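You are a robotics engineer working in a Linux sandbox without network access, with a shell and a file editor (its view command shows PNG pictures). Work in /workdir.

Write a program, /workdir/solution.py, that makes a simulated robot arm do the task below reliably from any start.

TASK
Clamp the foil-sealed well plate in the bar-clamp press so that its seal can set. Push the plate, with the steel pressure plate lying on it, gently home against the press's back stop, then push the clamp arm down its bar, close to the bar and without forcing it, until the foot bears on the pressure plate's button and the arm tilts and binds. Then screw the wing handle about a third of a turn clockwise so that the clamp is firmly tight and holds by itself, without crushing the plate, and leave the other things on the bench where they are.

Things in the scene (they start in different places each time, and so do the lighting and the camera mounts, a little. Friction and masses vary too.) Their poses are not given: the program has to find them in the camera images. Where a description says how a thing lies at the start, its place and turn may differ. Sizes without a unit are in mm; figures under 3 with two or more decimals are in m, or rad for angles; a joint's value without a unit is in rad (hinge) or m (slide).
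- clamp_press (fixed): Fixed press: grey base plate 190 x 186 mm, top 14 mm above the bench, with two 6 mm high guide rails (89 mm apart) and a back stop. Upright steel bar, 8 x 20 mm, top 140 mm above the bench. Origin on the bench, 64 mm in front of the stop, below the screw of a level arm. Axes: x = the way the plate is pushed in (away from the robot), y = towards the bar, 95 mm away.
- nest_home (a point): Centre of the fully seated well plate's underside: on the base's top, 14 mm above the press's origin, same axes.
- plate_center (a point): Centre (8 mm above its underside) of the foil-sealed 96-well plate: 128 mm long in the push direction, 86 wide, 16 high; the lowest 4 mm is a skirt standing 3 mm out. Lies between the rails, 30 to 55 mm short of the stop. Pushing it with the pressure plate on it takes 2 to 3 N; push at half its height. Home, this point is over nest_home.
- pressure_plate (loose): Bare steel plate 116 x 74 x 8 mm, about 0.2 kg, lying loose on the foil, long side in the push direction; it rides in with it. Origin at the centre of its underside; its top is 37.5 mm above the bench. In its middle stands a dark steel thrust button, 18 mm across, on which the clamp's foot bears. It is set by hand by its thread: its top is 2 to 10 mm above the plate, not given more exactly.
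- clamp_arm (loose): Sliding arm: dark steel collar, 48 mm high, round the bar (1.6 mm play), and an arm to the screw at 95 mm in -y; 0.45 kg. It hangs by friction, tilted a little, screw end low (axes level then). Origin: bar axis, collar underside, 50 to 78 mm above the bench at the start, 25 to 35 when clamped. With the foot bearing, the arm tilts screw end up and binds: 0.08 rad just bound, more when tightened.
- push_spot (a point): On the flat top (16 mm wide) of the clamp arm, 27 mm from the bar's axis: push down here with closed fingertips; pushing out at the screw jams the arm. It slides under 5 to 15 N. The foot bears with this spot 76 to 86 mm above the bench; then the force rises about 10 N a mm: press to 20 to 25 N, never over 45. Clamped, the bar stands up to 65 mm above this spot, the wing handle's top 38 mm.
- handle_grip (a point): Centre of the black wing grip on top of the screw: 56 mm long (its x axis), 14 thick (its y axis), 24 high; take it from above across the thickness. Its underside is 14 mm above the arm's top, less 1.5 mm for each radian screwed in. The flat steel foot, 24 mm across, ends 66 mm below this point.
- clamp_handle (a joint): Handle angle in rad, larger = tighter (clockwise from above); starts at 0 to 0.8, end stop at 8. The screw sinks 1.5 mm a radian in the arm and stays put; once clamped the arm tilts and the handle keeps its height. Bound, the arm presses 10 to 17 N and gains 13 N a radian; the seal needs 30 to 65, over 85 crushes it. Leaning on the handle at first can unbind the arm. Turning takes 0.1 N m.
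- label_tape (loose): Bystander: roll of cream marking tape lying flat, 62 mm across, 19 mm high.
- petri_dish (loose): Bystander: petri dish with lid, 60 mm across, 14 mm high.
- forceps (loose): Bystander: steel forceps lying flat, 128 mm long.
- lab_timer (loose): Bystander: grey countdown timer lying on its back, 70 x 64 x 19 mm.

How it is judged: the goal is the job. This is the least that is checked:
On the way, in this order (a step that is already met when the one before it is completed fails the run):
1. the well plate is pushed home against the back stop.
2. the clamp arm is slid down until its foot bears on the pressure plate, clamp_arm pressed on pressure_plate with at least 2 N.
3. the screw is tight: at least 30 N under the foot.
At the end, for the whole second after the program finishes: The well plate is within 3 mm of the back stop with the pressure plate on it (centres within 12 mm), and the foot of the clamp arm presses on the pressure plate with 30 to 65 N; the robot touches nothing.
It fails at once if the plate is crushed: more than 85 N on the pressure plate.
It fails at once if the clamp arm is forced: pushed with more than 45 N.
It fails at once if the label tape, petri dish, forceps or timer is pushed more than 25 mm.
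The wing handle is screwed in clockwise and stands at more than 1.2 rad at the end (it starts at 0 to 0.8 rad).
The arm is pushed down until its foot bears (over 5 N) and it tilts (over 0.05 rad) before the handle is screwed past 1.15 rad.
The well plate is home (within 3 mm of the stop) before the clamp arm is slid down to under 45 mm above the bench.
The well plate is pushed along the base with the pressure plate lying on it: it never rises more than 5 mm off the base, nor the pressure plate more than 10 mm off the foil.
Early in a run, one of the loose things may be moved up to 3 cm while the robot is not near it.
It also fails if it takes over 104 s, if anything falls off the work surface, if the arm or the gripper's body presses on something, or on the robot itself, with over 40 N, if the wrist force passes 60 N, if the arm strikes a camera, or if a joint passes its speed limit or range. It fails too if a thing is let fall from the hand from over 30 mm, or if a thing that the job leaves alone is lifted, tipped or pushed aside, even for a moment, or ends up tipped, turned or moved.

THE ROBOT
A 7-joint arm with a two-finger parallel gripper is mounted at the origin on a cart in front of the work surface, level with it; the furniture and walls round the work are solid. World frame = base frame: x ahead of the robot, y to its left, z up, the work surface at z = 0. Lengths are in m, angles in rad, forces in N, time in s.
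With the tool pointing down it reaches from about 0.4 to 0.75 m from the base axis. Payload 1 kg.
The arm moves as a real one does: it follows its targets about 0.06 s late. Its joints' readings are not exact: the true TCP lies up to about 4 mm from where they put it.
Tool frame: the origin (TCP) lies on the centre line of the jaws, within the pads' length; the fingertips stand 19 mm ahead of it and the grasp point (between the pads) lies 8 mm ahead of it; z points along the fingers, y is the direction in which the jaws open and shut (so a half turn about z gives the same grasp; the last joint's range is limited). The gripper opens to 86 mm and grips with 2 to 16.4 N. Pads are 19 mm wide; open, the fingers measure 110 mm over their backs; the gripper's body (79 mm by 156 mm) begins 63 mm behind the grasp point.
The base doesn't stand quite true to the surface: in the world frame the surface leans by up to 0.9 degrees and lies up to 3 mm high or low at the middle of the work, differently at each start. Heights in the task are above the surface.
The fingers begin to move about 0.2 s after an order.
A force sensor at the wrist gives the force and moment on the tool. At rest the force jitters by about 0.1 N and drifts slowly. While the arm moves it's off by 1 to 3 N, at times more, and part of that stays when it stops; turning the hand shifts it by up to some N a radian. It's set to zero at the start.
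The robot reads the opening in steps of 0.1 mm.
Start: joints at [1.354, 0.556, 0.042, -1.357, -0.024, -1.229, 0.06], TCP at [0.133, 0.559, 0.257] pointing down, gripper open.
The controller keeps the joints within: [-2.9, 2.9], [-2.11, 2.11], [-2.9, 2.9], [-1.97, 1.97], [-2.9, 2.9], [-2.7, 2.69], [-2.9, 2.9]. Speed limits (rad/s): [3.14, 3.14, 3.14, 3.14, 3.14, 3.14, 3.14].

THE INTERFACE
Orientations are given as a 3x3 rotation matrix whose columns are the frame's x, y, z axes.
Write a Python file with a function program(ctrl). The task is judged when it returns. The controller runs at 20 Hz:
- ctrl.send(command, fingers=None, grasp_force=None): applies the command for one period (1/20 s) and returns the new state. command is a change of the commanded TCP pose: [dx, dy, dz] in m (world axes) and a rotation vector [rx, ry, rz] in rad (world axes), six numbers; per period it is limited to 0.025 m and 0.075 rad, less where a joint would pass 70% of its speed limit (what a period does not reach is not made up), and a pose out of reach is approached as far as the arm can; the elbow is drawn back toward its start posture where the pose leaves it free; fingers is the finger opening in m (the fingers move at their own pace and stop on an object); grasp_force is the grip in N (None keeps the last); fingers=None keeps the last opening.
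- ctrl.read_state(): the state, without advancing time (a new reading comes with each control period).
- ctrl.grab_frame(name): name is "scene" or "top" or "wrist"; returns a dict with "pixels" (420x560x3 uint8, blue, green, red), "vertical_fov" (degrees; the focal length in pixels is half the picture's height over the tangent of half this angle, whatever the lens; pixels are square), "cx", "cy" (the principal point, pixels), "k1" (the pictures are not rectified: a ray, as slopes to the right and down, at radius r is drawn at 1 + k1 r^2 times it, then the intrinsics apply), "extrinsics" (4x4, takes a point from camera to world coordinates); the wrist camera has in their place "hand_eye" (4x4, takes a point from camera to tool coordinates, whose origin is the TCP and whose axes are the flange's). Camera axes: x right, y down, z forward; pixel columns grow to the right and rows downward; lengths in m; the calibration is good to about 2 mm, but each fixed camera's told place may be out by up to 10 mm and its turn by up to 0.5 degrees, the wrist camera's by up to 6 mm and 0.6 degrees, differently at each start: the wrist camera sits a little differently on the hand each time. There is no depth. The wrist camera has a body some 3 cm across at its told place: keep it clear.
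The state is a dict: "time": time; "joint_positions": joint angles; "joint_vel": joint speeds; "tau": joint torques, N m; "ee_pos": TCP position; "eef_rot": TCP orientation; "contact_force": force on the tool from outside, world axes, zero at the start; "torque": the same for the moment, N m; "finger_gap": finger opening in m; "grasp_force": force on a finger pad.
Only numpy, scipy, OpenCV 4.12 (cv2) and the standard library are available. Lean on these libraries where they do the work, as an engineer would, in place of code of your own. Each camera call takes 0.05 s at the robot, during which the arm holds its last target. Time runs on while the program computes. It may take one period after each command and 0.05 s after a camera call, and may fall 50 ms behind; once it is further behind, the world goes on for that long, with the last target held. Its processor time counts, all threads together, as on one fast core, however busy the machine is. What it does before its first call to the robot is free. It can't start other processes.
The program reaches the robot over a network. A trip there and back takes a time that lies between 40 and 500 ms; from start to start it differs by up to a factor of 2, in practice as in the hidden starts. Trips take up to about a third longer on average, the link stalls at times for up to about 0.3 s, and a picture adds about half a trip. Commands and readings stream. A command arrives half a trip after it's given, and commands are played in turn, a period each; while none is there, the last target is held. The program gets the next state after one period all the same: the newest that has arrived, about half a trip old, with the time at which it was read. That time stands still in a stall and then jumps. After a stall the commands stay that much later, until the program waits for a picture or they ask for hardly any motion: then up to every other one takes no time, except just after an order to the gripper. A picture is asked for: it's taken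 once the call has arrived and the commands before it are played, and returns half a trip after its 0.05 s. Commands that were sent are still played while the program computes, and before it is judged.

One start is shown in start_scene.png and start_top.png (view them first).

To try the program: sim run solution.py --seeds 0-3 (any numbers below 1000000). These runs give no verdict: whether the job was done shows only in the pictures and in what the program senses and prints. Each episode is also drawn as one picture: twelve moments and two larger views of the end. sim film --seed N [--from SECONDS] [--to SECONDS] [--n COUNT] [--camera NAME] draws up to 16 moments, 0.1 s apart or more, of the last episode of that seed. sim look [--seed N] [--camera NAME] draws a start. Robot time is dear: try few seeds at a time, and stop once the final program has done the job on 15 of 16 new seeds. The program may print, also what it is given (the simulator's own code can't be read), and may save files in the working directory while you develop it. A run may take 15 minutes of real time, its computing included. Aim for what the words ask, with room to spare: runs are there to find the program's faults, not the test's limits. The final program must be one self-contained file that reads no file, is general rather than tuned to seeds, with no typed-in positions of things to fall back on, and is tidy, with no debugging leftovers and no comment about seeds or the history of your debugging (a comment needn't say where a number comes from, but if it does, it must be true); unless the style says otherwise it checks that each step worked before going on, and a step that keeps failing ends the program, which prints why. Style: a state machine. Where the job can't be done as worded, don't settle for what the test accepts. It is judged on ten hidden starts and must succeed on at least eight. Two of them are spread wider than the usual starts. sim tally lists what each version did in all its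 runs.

View /workdir/start_scene.png

View /workdir/start_top.png

```bash
cd /workdir; ls -la; sim --help; sim run --help; sim look --help; sim film --help; nproc; python3 -c "import cv2, scipy, numpy; print(cv2.__version__, scipy.__version__, numpy.__version__)"
```

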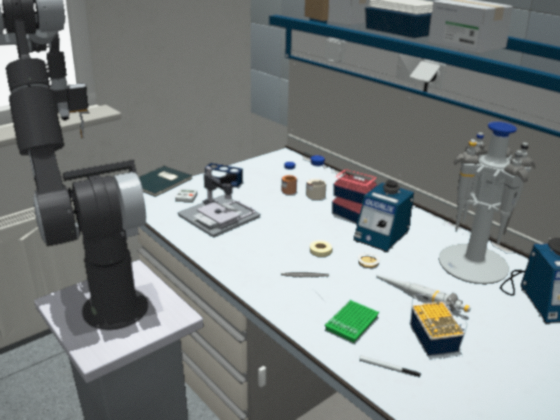

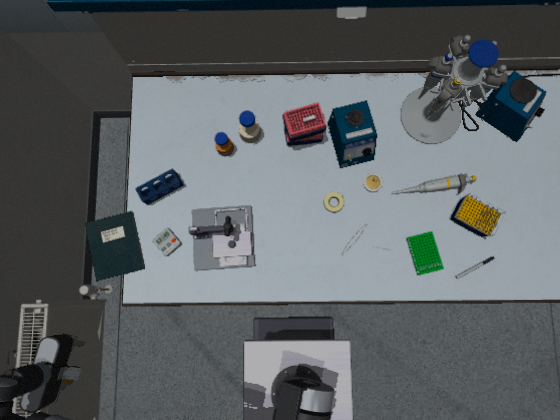

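```text
total 672
drwxr-xr-x  3 agent agent   4096 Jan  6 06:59 .
drwxr-xr-x 23 root  root    4096 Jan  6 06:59 ..
drwxr-xr-x  2 agent agent   4096 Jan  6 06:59 pics
-rw-r--r--  1 agent agent 321458 Jan  1  1970 start_scene.png
-rw-r--r--  1 agent agent 349311 Jan  1  1970 start_top.png
usage: sim [-h] {run,look,film,tally} ...

positional arguments:
  {run,look,film,tally}

options:
  -h, --help            show this help message and exit
usage: sim run [-h] [--seeds SEEDS] [--film] program

positional arguments:
  program

options:
  -h, --help     show this help message and exit
  --seeds SEEDS
  --film
usage: sim look [-h] [--seed SEED] [--camera CAMERA]

options:
  -h, --help       show this help message and exit
  --seed SEED
  --camera CAMERA
usage: sim film [-h] [--seed SEED] [--from START] [--to STOP] [--n N]
                [--camera CAMERA]

options:
  -h, --help       show this help message and exit
  --seed SEED
  --from START
  --to STOP
  --n N
  --camera CAMERA
4
4.12.0 1.16.1 2.3.5
```

```bash
cd /workdir; for s in 0 1 2 3 4 5 6 7; do sim look --seed $s --camera top; done; sim look --seed 0 --camera wrist; ls pics; sim tally
```

```text
picture: /workdir/pics/look_1.png
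picture: /workdir/pics/look_2.png
picture: /workdir/pics/look_3.png
picture: /workdir/pics/look_4.png
picture: /workdir/pics/look_5.png
picture: /workdir/pics/look_6.png
picture: /workdir/pics/look_7.png
picture: /workdir/pics/look_8.png
picture: /workdir/pics/look_9.png
look_1.png
look_2.png
look_3.png
look_4.png
look_5.png
look_6.png
look_7.png
look_8.png
look_9.png
no runs yet
```

```bash
cd /workdir; python3 -c "
import cv2,numpy as np
im=[cv2.imread(f'pics/look_{i}.png') for i in range(1,10)]
print([i.shape for i in im])
cv2.imwrite('m.png',np.vstack([np.hstack(im[i:i+3]) for i in (0,3,6)]))"
```

View /workdir/m.png

```text
[(420, 560, 3), (420, 560, 3), (420, 560, 3), (420, 560, 3), (420, 560, 3), (420, 560, 3), (420, 560, 3), (420, 560, 3), (420, 560, 3)]
```

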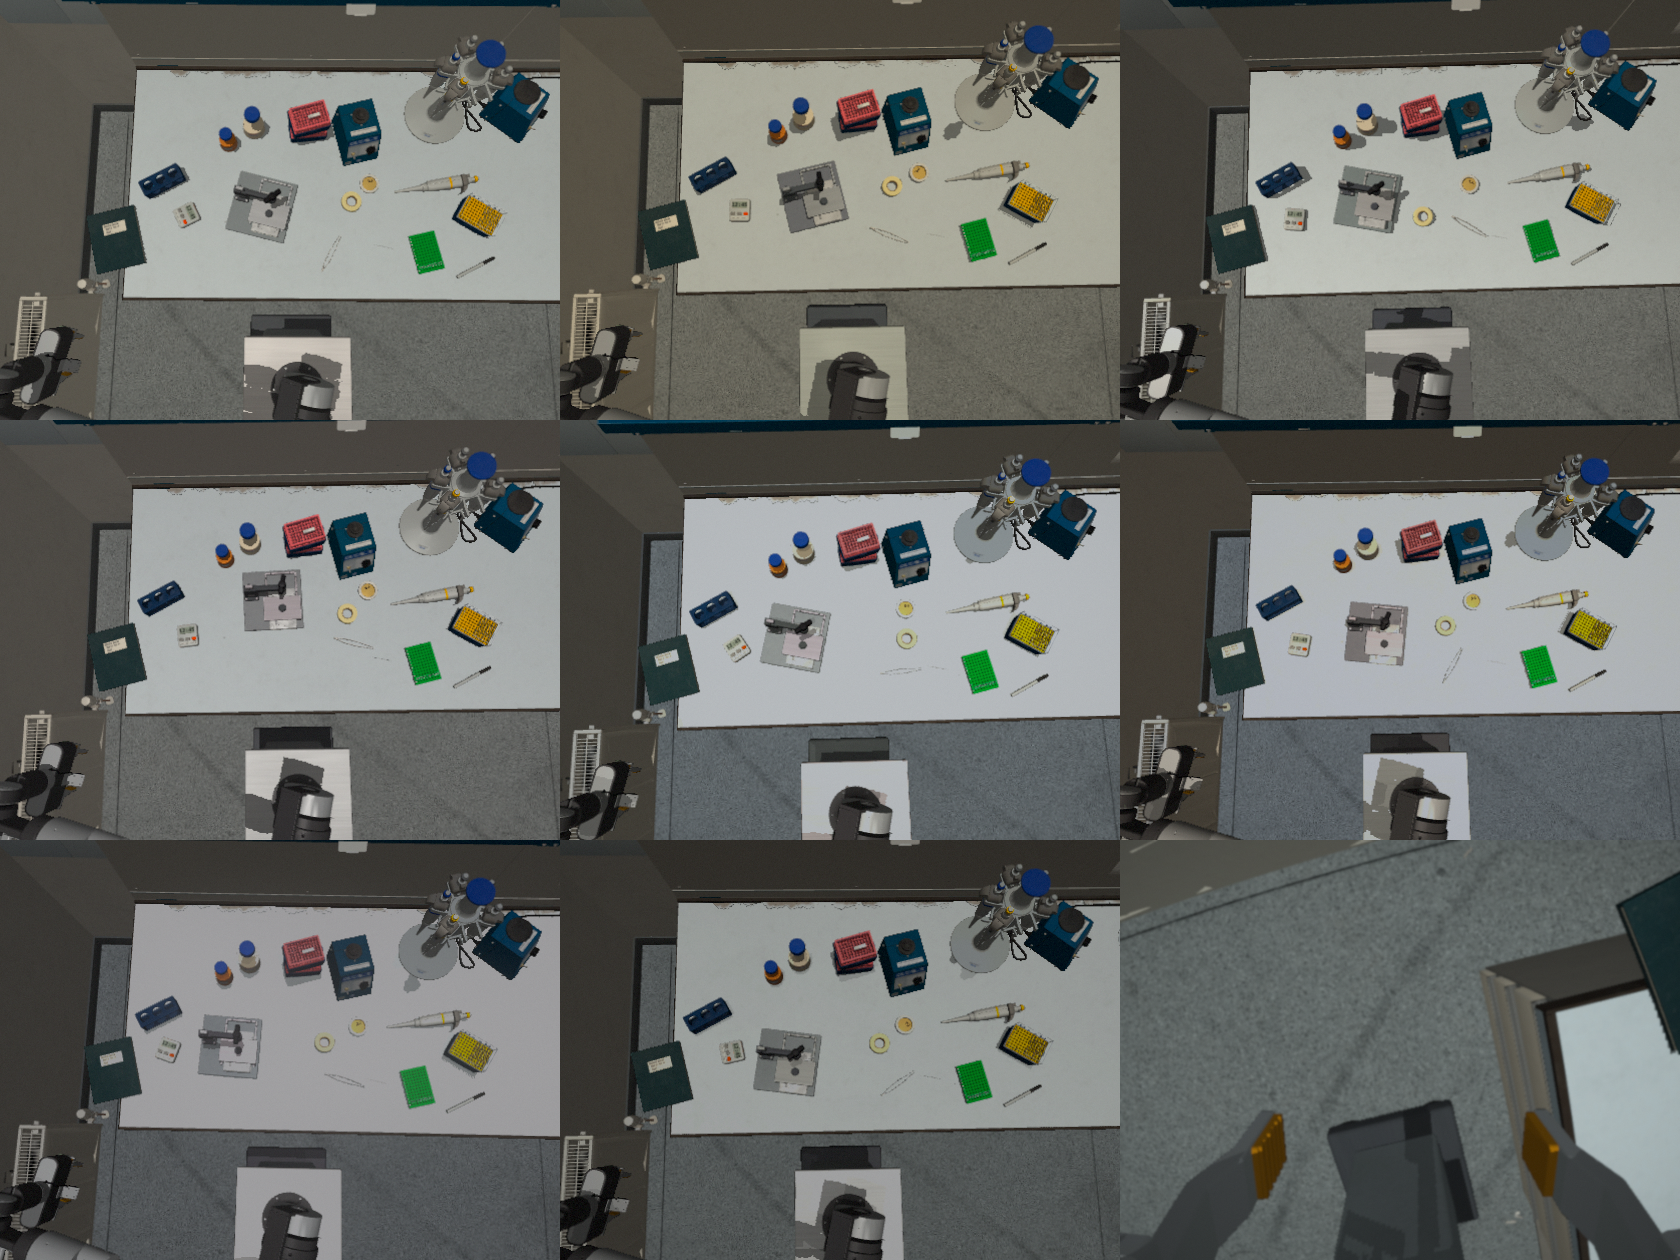

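```bash
cd /workdir; mkdir -p d; cat > probe0.py <<'E'
import numpy as np, pickle, time
def program(ctrl):
    np.set_printoptions(precision=4,suppress=True)
    s=ctrl.read_state(); print(s)
    out={}
    for n in ('top','scene','wrist'):
        f=ctrl.grab_frame(n); out[n]=f
        print(n,{k:v for k,v in f.items() if k!='pixels'}, ctrl.read_state()['time'])
    pickle.dump(out,open('d/p0.pkl','wb'))
    for i in range(30):
        s=ctrl.send([0,0,0.005 if i<8 else 0,0,0,0],fingers=0.0)
        print(i,round(s['time'],3),s['ee_pos'],s['contact_force'],round(s['finger_gap'],4))
E
sim run probe0.py --seeds 0
```

```text
seed 0: ran (4.07 s)
  peaks (forces smoothed over 0.04 s; joint_speed as a share of its limit): {'wrist_N': 1.37, 'joint_speed': 0.08}
  printed:
    {'time': 0.0, 'joint_positions': array([ 1.3535,  0.5559,  0.0436, -1.3571, -0.0216, -1.2293,  0.0603]), 'joint_vel': array([-0.008 , -0.0015, -0.0052,  0.0012, -0.0012,  0.0043,  0.0006]), 'tau': array([ -0.0876, -40.1834,  -1.7901,  12.5603,  -0.6319,  -0.0174,
             0.0102]), 'ee_pos': array([0.132 , 0.5596, 0.2572]), 'eef_rot': array([[ 0.2312,  0.9729, -0.0026],
           [ 0.9729, -0.2312,  0.0002],
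           [-0.0004, -0.0026, -1.    ]]), 'contact_force': array([0., 0., 0.]), 'torque': array([-0.0034, -0.0022, -0.0051]), 'grasp_force': 0.0, 'finger_gap': 0.085544}
    top {'vertical_fov': 49.66746595655166, 'cx': 278.84654268944206, 'cy': 208.88458660388395, 'k1': 0.014596348243370989, 'extrinsics': array([[-0.0002, -0.9875,  0.1577,  0.3186],
           [-1.    ,  0.0012,  0.0063,  0.048 ],
           [-0.0065, -0.1577, -0.9875,  1.4129],
           [ 0.    ,  0.    ,  0.    ,  1.    ]])} 0.25
    scene {'vertical_fov': 41.94903702013605, 'cx': 268.89892571512127, 'cy': 202.75720802970687, 'k1': -0.1294545090917126, 'extrinsics': array([[ 0.761 , -0.3219,  0.5633, -0.3733],
           [-0.6477, -0.3262,  0.6886, -1.042 ],
           [-0.0379, -0.8888, -0.4567,  0.8243],
           [ 0.    ,  0.    ,  0.    ,  1.    ]])} 0.6417
    wrist {'vertical_fov': 50.94833874944361, 'cx': 282.5333065480297, 'cy': 206.11547038542219, 'k1': -0.1300083226360667, 'hand_eye': array([[-0.0002, -0.9671, -0.2543,  0.0678],
           [ 1.    , -0.0001, -0.0003,  0.0027],
           [ 0.0003, -0.2543,  0.9671, -0.1263],
           [ 0.    ,  0.    ,  0.    ,  1.    ]])} 1.0083
    0 1.05 [0.1319 0.5597 0.2573] [-0.1823 -0.2499 -0.2877] 0.0855
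    1 1.117 [0.132  0.5597 0.2573] [-0.1179  0.1252 -0.2401] 0.0855
    2 1.158 [0.132  0.5597 0.2573] [-0.0169 -0.3624 -0.3236] 0.0855
    3 1.2 [0.1319 0.5597 0.2573] [ 0.1535  0.1552 -0.377 ] 0.0855
    4 1.275 [0.1319 0.5597 0.2574] [ 0.1699  0.1301 -0.7545] 0.0855
    5 1.3 [0.1318 0.5592 0.2581] [-0.7165 -0.0764 -1.3201] 0.0855
    6 1.35 [0.1318 0.5586 0.2622] [-0.4769 -0.0881 -2.0766] 0.0855
    7 1.4 [0.1322 0.5594 0.269 ] [-0.0059  1.4349 -0.6062] 0.0855
    8 1.475 [0.1327 0.5602 0.2783] [-0.3355  0.3456  0.3948] 0.0815
    9 1.533 [0.1327 0.5601 0.2831] [-1.0174  0.0208  0.4447] 0.073
    10 1.583 [0.1327 0.5599 0.2856] [0.1344 0.8115 0.0971] 0.0644
    11 1.6 [0.1325 0.5595 0.2863] [-0.1882  0.8844 -0.7488] 0.0614
    12 1.667 [0.1323 0.5588 0.2911] [ 0.0466  0.0847 -1.1075] 0.0494
    13 1.725 [0.1329 0.5598 0.2975] [-0.0416  0.6838  0.3265] 0.0388
    14 1.767 [0.1336 0.5608 0.3001] [0.1158 1.0545 0.7331] 0.0312
    15 1.817 [0.1334 0.5602 0.2996] [ 0.0805  0.0384 -0.3444] 0.0222
    16 1.875 [0.1331 0.5598 0.2981] [-0.3887  0.3086 -1.2562] 0.0115
    17 1.9 [0.1331 0.56   0.2985] [ 0.1442  0.4164 -0.9042] 0.0071
    18 1.95 [0.1333 0.5602 0.2998] [0.5785 0.3812 0.3181] 0.0025
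    19 2.008 [0.1333 0.5602 0.2993] [ 0.0387  0.4151 -0.0265] 0.0007
    20 2.05 [0.1331 0.5598 0.2984] [ 0.065   0.0873 -1.2778] 0.0004
    21 2.117 [0.1334 0.5601 0.2993] [-0.4595  0.3438 -0.0333] 0.0004
    22 2.167 [0.1335 0.5602 0.2997] [-0.3019  0.3609 -0.1784] 0.0004
    23 2.217 [0.1333 0.56   0.2989] [-0.8752  0.1951 -0.687 ] 0.0004
    24 2.258 [0.1332 0.5599 0.2986] [-0.5343  0.3339 -0.8987] 0.0004
    25 2.283 [0.1334 0.56   0.2989] [-0.5344  0.4466 -0.3842] 0.0004
    26 2.375 [0.1338 0.5601 0.2994] [-0.5793 -0.0141 -0.2885] 0.0004
    27 2.4 [0.1337 0.5599 0.299 ] [-0.3548  0.3689 -0.7403] 0.0004
    28 2.467 [0.1334 0.5601 0.2989] [-0.0793  0.6089 -0.3746] 0.0004
    29 2.5 [0.1333 0.56   0.2991] [-0.4145 -0.0472 -0.1069] 0.0004
seed 0 drawn, picture: /workdir/pics/film_1_0.png
1 run
```

```bash
cd /workdir; python3 -c "
import cv2,numpy as np
c=[(262,206),(253,197),(247,199),(272,180),(236,218),(256,213),(230,207),(227,222)]
im=[cv2.resize(cv2.imread(f'pics/look_{i+1}.png')[y-48:y+48,x-48:x+48],None,fx=4,fy=4,interpolation=cv2.INTER_CUBIC) for i,(x,y) in enumerate(c)]
cv2.imwrite('m.png',np.vstack([np.hstack(im[i:i+4]) for i in (0,4)]))"
cat > probe1.py <<'E'
import numpy as np, pickle
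from scipy.spatial.transform import Rotation as Ro
def down(yaw,tilt=0):
    return Ro.from_euler('z',yaw).as_matrix()@Ro.from_euler('y',-tilt).as_matrix()@np.diag([1.,-1,-1])
def program(ctrl):
    np.set_printoptions(precision=4,suppress=True)
    s=ctrl.read_state(); P=[s['ee_pos'].copy(),s['eef_rot'].copy()]
    log=[];fr=[]
    top=ctrl.grab_frame('top')
    def send(c,**k):
        s=ctrl.send(c,**k); log.append(dict(s,cp=P[0].copy(),cR=P[1].copy())); return s
    def move(p,R,v=0.25,w=0.9,**k):
        d=np.array(p)-P[0]; r=Ro.from_matrix(R@P[1].T).as_rotvec()
        n=int(max(np.linalg.norm(d)/v,np.linalg.norm(r)/w,0.4)*1.5*20)
        u=np.linspace(0,1,n+1);u=np.diff(u*u*(3-2*u))
        for a in u:
            P[0]=P[0]+a*d;P[1]=Ro.from_rotvec(a*r).as_matrix()@P[1]
            send(np.r_[a*d,a*r],**k)
        for i in range(14): s=send(np.zeros(6))
        print(round(s['time'],2),'err',s['ee_pos']-P[0],Ro.from_matrix(s['eef_rot']@P[1].T).as_rotvec(),s['joint_positions'],s['contact_force'])
    def snap():
        f=ctrl.grab_frame('wrist'); s=send(np.zeros(6)); fr.append((f,s))
    o=np.array([0.535,0.115,0]);y0=-0.2
    Rz=Ro.from_euler('z',y0).as_matrix()
    move([0.42,0.38,0.3],down(0.7))
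    for p,yaw,tilt,g in [([-0.04,0.03,0.27],0,0,.086),([-0.04,0.03,0.2],0,0,.086),([-0.08,0.02,0.2],0,0.45,.086),([0,0.05,0.2],-np.pi/2,0,.086),([0,0.068,0.19],-np.pi/2,0,0.),([0.02,0.02,0.22],0,-0.3,0.086),([0,0.0,0.2],np.pi/2,0,0.086),([0,-0.07,0.18],np.pi/2,0.45,0.086),([0,0.02,0.2],2.7,0,0.086)]:
        move(o+Rz@p,down(y0+yaw,tilt),fingers=g); snap()
    pickle.dump((top,fr,log),open('d/p1.pkl','wb'))
E
sim run probe1.py --seeds 0
python3 -c "
import cv2,numpy as np,pickle
top,fr,log=pickle.load(open('d/p1.pkl','rb'))
im=[f['pixels'] for f,s in fr]
cv2.imwrite('m2.png',np.vstack([np.hstack(im[i:i+3]) for i in (0,3,6)]))"
```

View /workdir/m.png

View /workdir/m2.png

```text
seed 0: ran (29.27 s, 0.05 s of it while the program computed)
  peaks (forces smoothed over 0.04 s; joint_speed as a share of its limit): {'wrist_N': 2.57, 'joint_speed': 0.48}
  printed:
    3.02 err [ 0.0019  0.001  -0.0006] [-0.0021 -0.0013 -0.0001] [ 0.8209  0.5414 -0.0731 -1.2712  0.0363 -1.3309  0.0497] [ 0.0614 -0.4839  0.0387]
    5.22 err [ 0.0009 -0.0002 -0.002 ] [-0.0042  0.0042 -0.001 ] [ 0.4726  0.5095 -0.2058 -1.4412  0.1039 -1.2069  0.4558] [ 0.3789 -1.0922  0.3075]
    6.93 err [ 0.0012 -0.0001 -0.0001] [-0.0022  0.0007 -0.0004] [ 0.4286  0.5561 -0.1342 -1.5643  0.0804 -1.028   0.4731] [ 0.1895 -0.3262  0.1447]
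    8.82 err [ 0.0011 -0.0004  0.0006] [-0.0007  0.0003 -0.0019] [ 0.9958  0.5133 -0.605  -1.9624 -0.0092 -0.3936  0.7139] [ 0.1802 -0.1357 -0.2981]
    12.64 err [ 0.0016 -0.0001  0.0006] [ 0.0002  0.002  -0.0005] [ 0.5227  0.7074 -0.3394 -1.3489  0.2427 -1.1277  1.9257] [-0.2098 -1.0065 -0.009 ]
    14.39 err [ 0.0013 -0.0004 -0.0021] [-0.0017  0.0059 -0.0006] [ 0.4691  0.6913 -0.1907 -1.3708  0.1364 -1.0985  2.0297] [-0.5081 -1.4398 -0.3368]
    18.18 err [ 0.0013 -0.0005  0.0003] [-0.0027 -0.0003  0.0006] [ 0.0616  0.7245  0.292  -1.172  -0.0504 -1.5322  0.5171] [ 0.4612 -0.6632 -0.5758]
    21.99 err [-0.0001 -0.0006  0.0009] [-0.0011 -0.0021  0.    ] [ 0.0901  0.5132  0.2475 -1.6029 -0.1417 -1.0413 -0.9923] [-0.3537  0.0686  0.2596]
    23.88 err [0.0019 0.0003 0.0008] [ 0.     -0.0043 -0.0003] [-0.3244  0.4899  0.298  -1.7465  0.3979 -0.8956 -1.6822] [-0.1909  0.0692  0.7563]
    27.12 err [ 0.0014 -0.0007  0.0003] [ 0.0012 -0.0016 -0.    ] [ 0.144   0.537   0.2169 -1.5617 -0.1262 -1.0547 -2.1065] [-0.7833 -0.2091 -0.4656]
seed 0 drawn, picture: /workdir/pics/film_2_0.png
1 run
```

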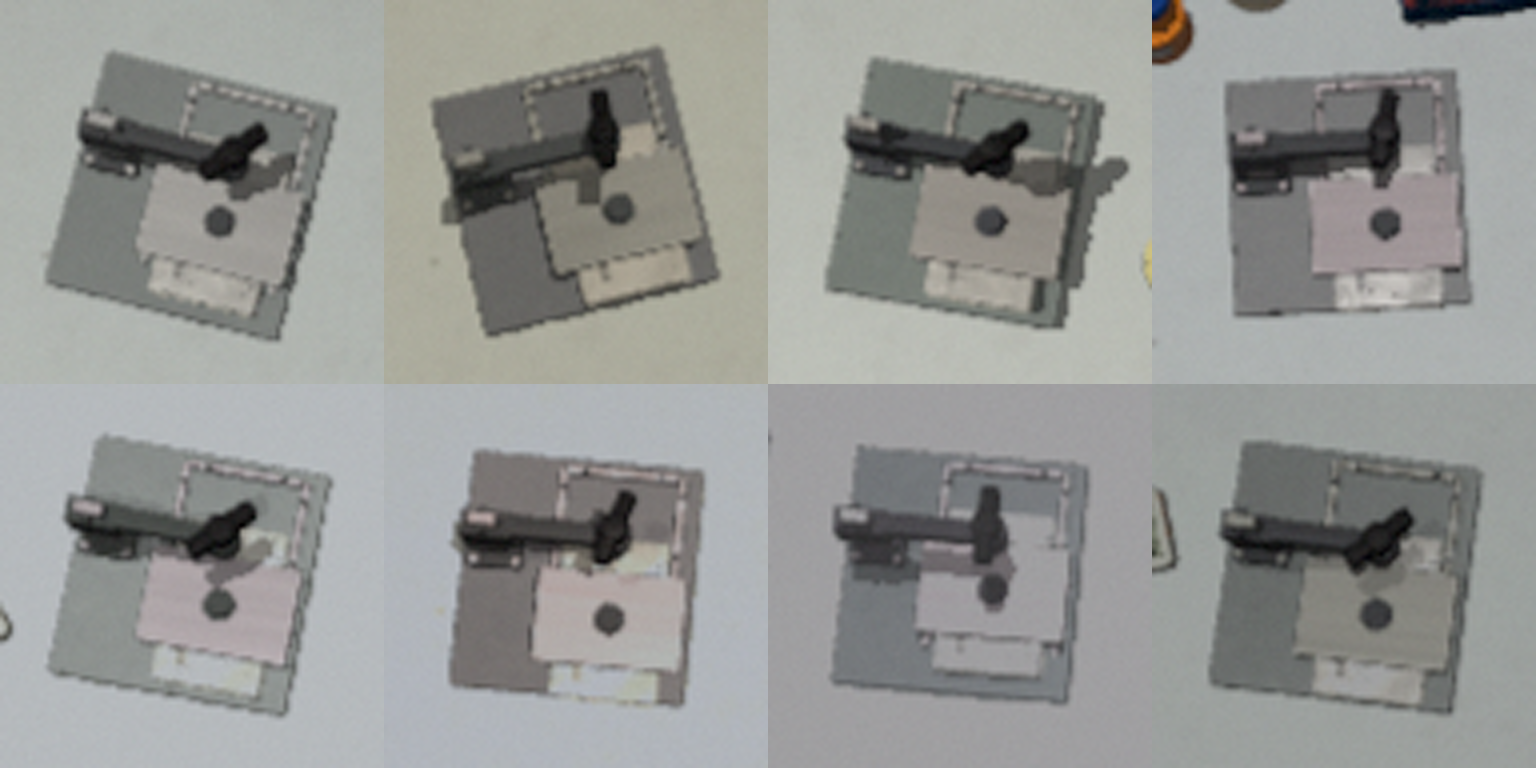

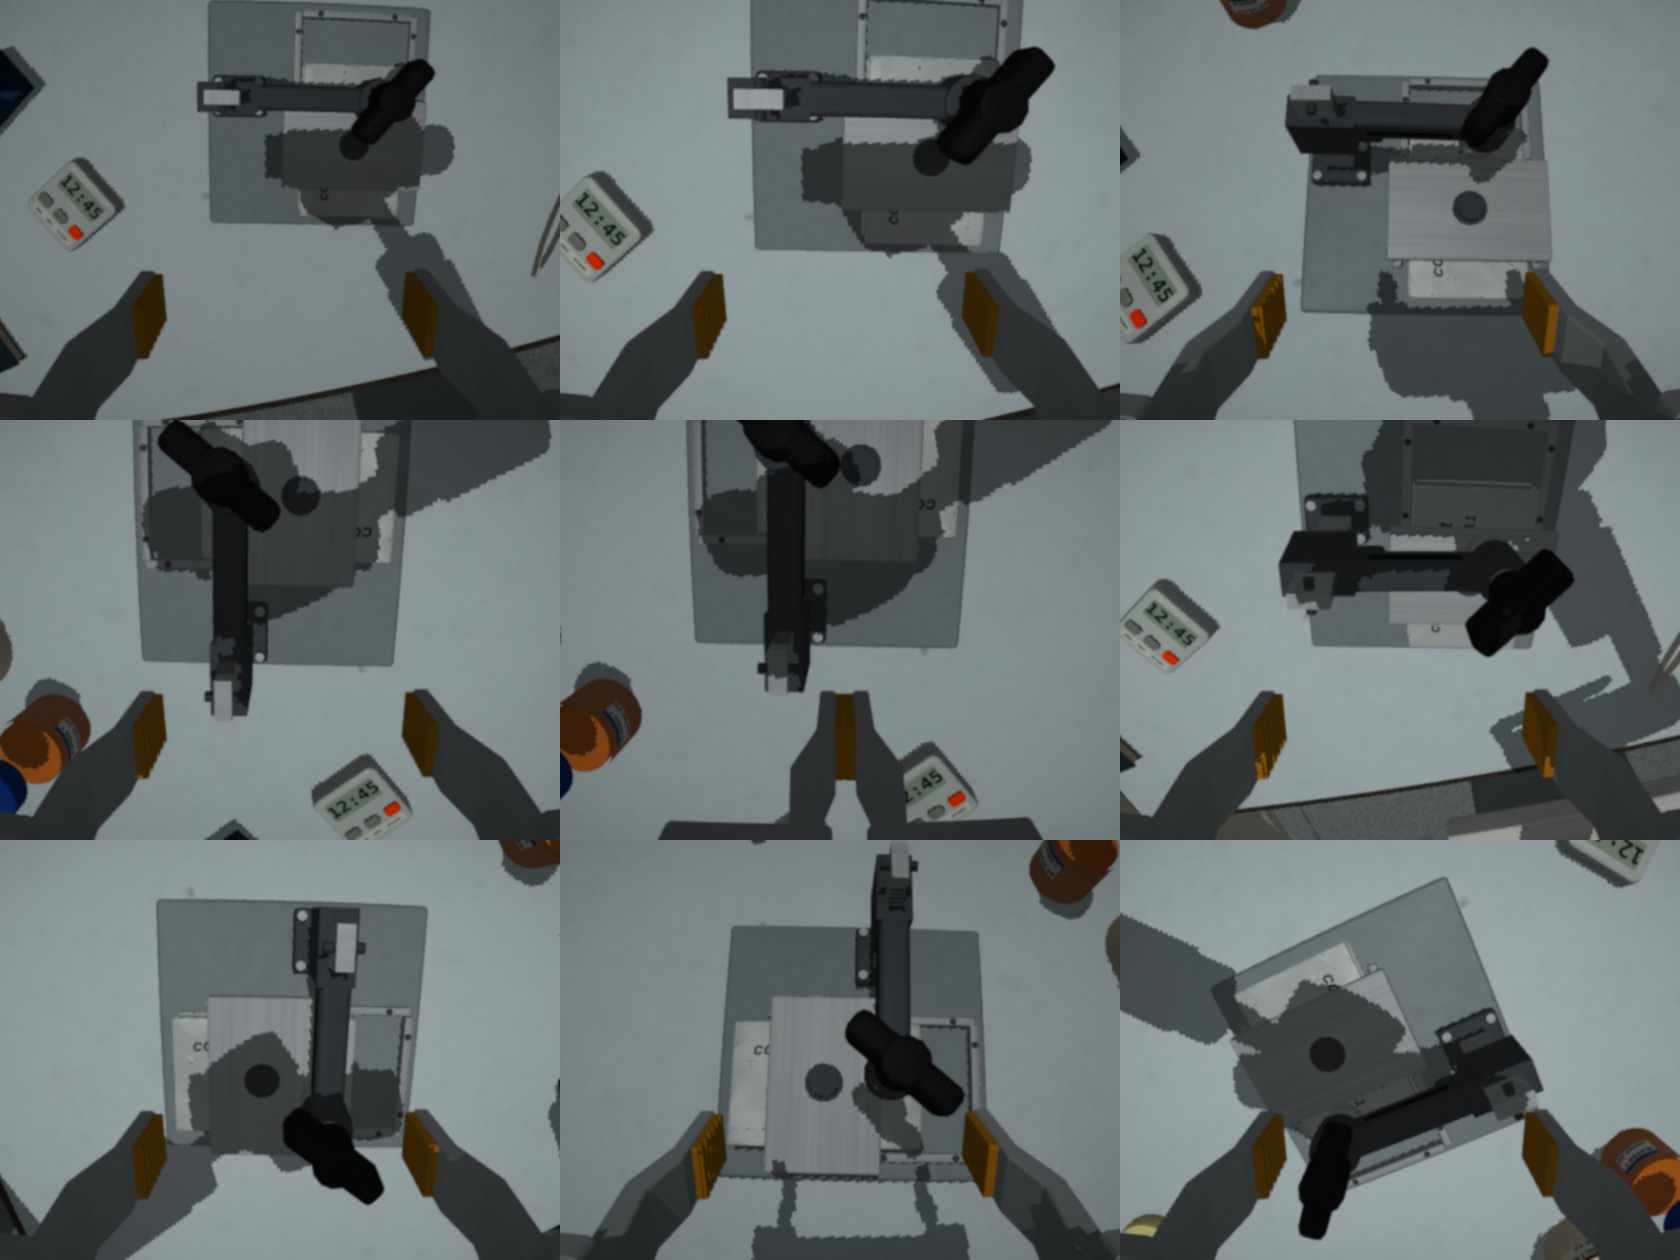

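```bash
cd /workdir; cat > kin.py <<'E'
import numpy as np,pickle
from scipy.optimize import least_squares
from scipy.spatial.transform import Rotation as Ro
np.set_printoptions(precision=4,suppress=True,linewidth=150)
top,fr,log=pickle.load(open('d/p1.pkl','rb'))
Q=np.array([s['joint_positions'] for s in log]);P=np.array([s['ee_pos'] for s in log]);R=np.array([s['eef_rot'] for s in log])
def fk(Q,x,sg):
    n=len(Q);Rr=np.tile(np.eye(3),(n,1,1));p=np.zeros((n,3))
    off=[[0,0,0],[x[0],0,x[1]],[0,0,0],[x[2],x[8],x[3]],[x[4],0,0],[0,x[9],x[5]],[x[6],0,0]]
    for i,a in enumerate('zyzyzyz'):
        p=p+Rr@np.array(off[i],float); Rr=Rr@Ro.from_euler(a,sg[i]*Q[:,i]).as_matrix()
    return p+Rr@np.array([0,0,x[7]]),Rr
for sg in ([1,1,1,-1,1,-1,1],[1,1,1,-1,-1,-1,1],[1,1,1,-1,1,-1,-1]):
    r=least_squares(lambda x:(fk(Q,x,sg)[0]-P).ravel(),np.array([0,.3,0,.4,0,.4,0,.2,0,0]))
    E=Ro.from_matrix(fk(Q,r.x,sg)[1].transpose(0,2,1)@R)
    print(sg,r.x,np.abs(r.fun).max(),E[0].as_matrix().round(3).tolist(),(E*E[0].inv()).magnitude().max())
E
python3 kin.py
python3 -c "
import cv2,numpy as np,pickle
top,fr,log=pickle.load(open('d/p1.pkl','rb'))
def c(i,x,y): return cv2.resize(np.uint8(255*(fr[i][0]['pixels'][y:y+300,x:x+340]/255.)**.6),None,fx=2.6,fy=2.6,interpolation=cv2.INTER_CUBIC)
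cv2.imwrite('m2.png',np.vstack([np.hstack([c(1,160,0),c(2,140,30)]),np.hstack([c(5,140,0),c(6,130,50)])]))"
```

View /workdir/m2.png

View /workdir/pics/film_2_0.png

```text
[1, 1, 1, -1, 1, -1, 1] [ 0.0245  0.3091 -0.0085  0.3812  0.0316  0.3499 -0.0347  0.2326  0.0044 -0.0289] 0.030954523869126338 [[-1.0, -0.0, -0.0], [0.0, -1.0, 0.0], [-0.0, 0.0, 1.0]] 6.441178901322182e-16
[1, 1, 1, -1, -1, -1, 1] [-0.1023  0.1087  0.0424  0.1161 -0.1138  0.3308 -0.2086 -0.0909 -0.0399  0.0139] 0.029321370218391818 [[-1.0, -0.014, -0.003], [0.015, -0.999, -0.041], [-0.002, -0.041, 0.999]] 0.822598928618119
[1, 1, 1, -1, 1, -1, -1] [ 0.0245  0.3091 -0.0085  0.3812  0.0316  0.3499 -0.0347  0.2326  0.0044 -0.0289] 0.030954523869126338 [[-0.993, 0.12, -0.0], [-0.12, -0.993, -0.0], [-0.0, 0.0, 1.0]] 3.1391498013044914
```

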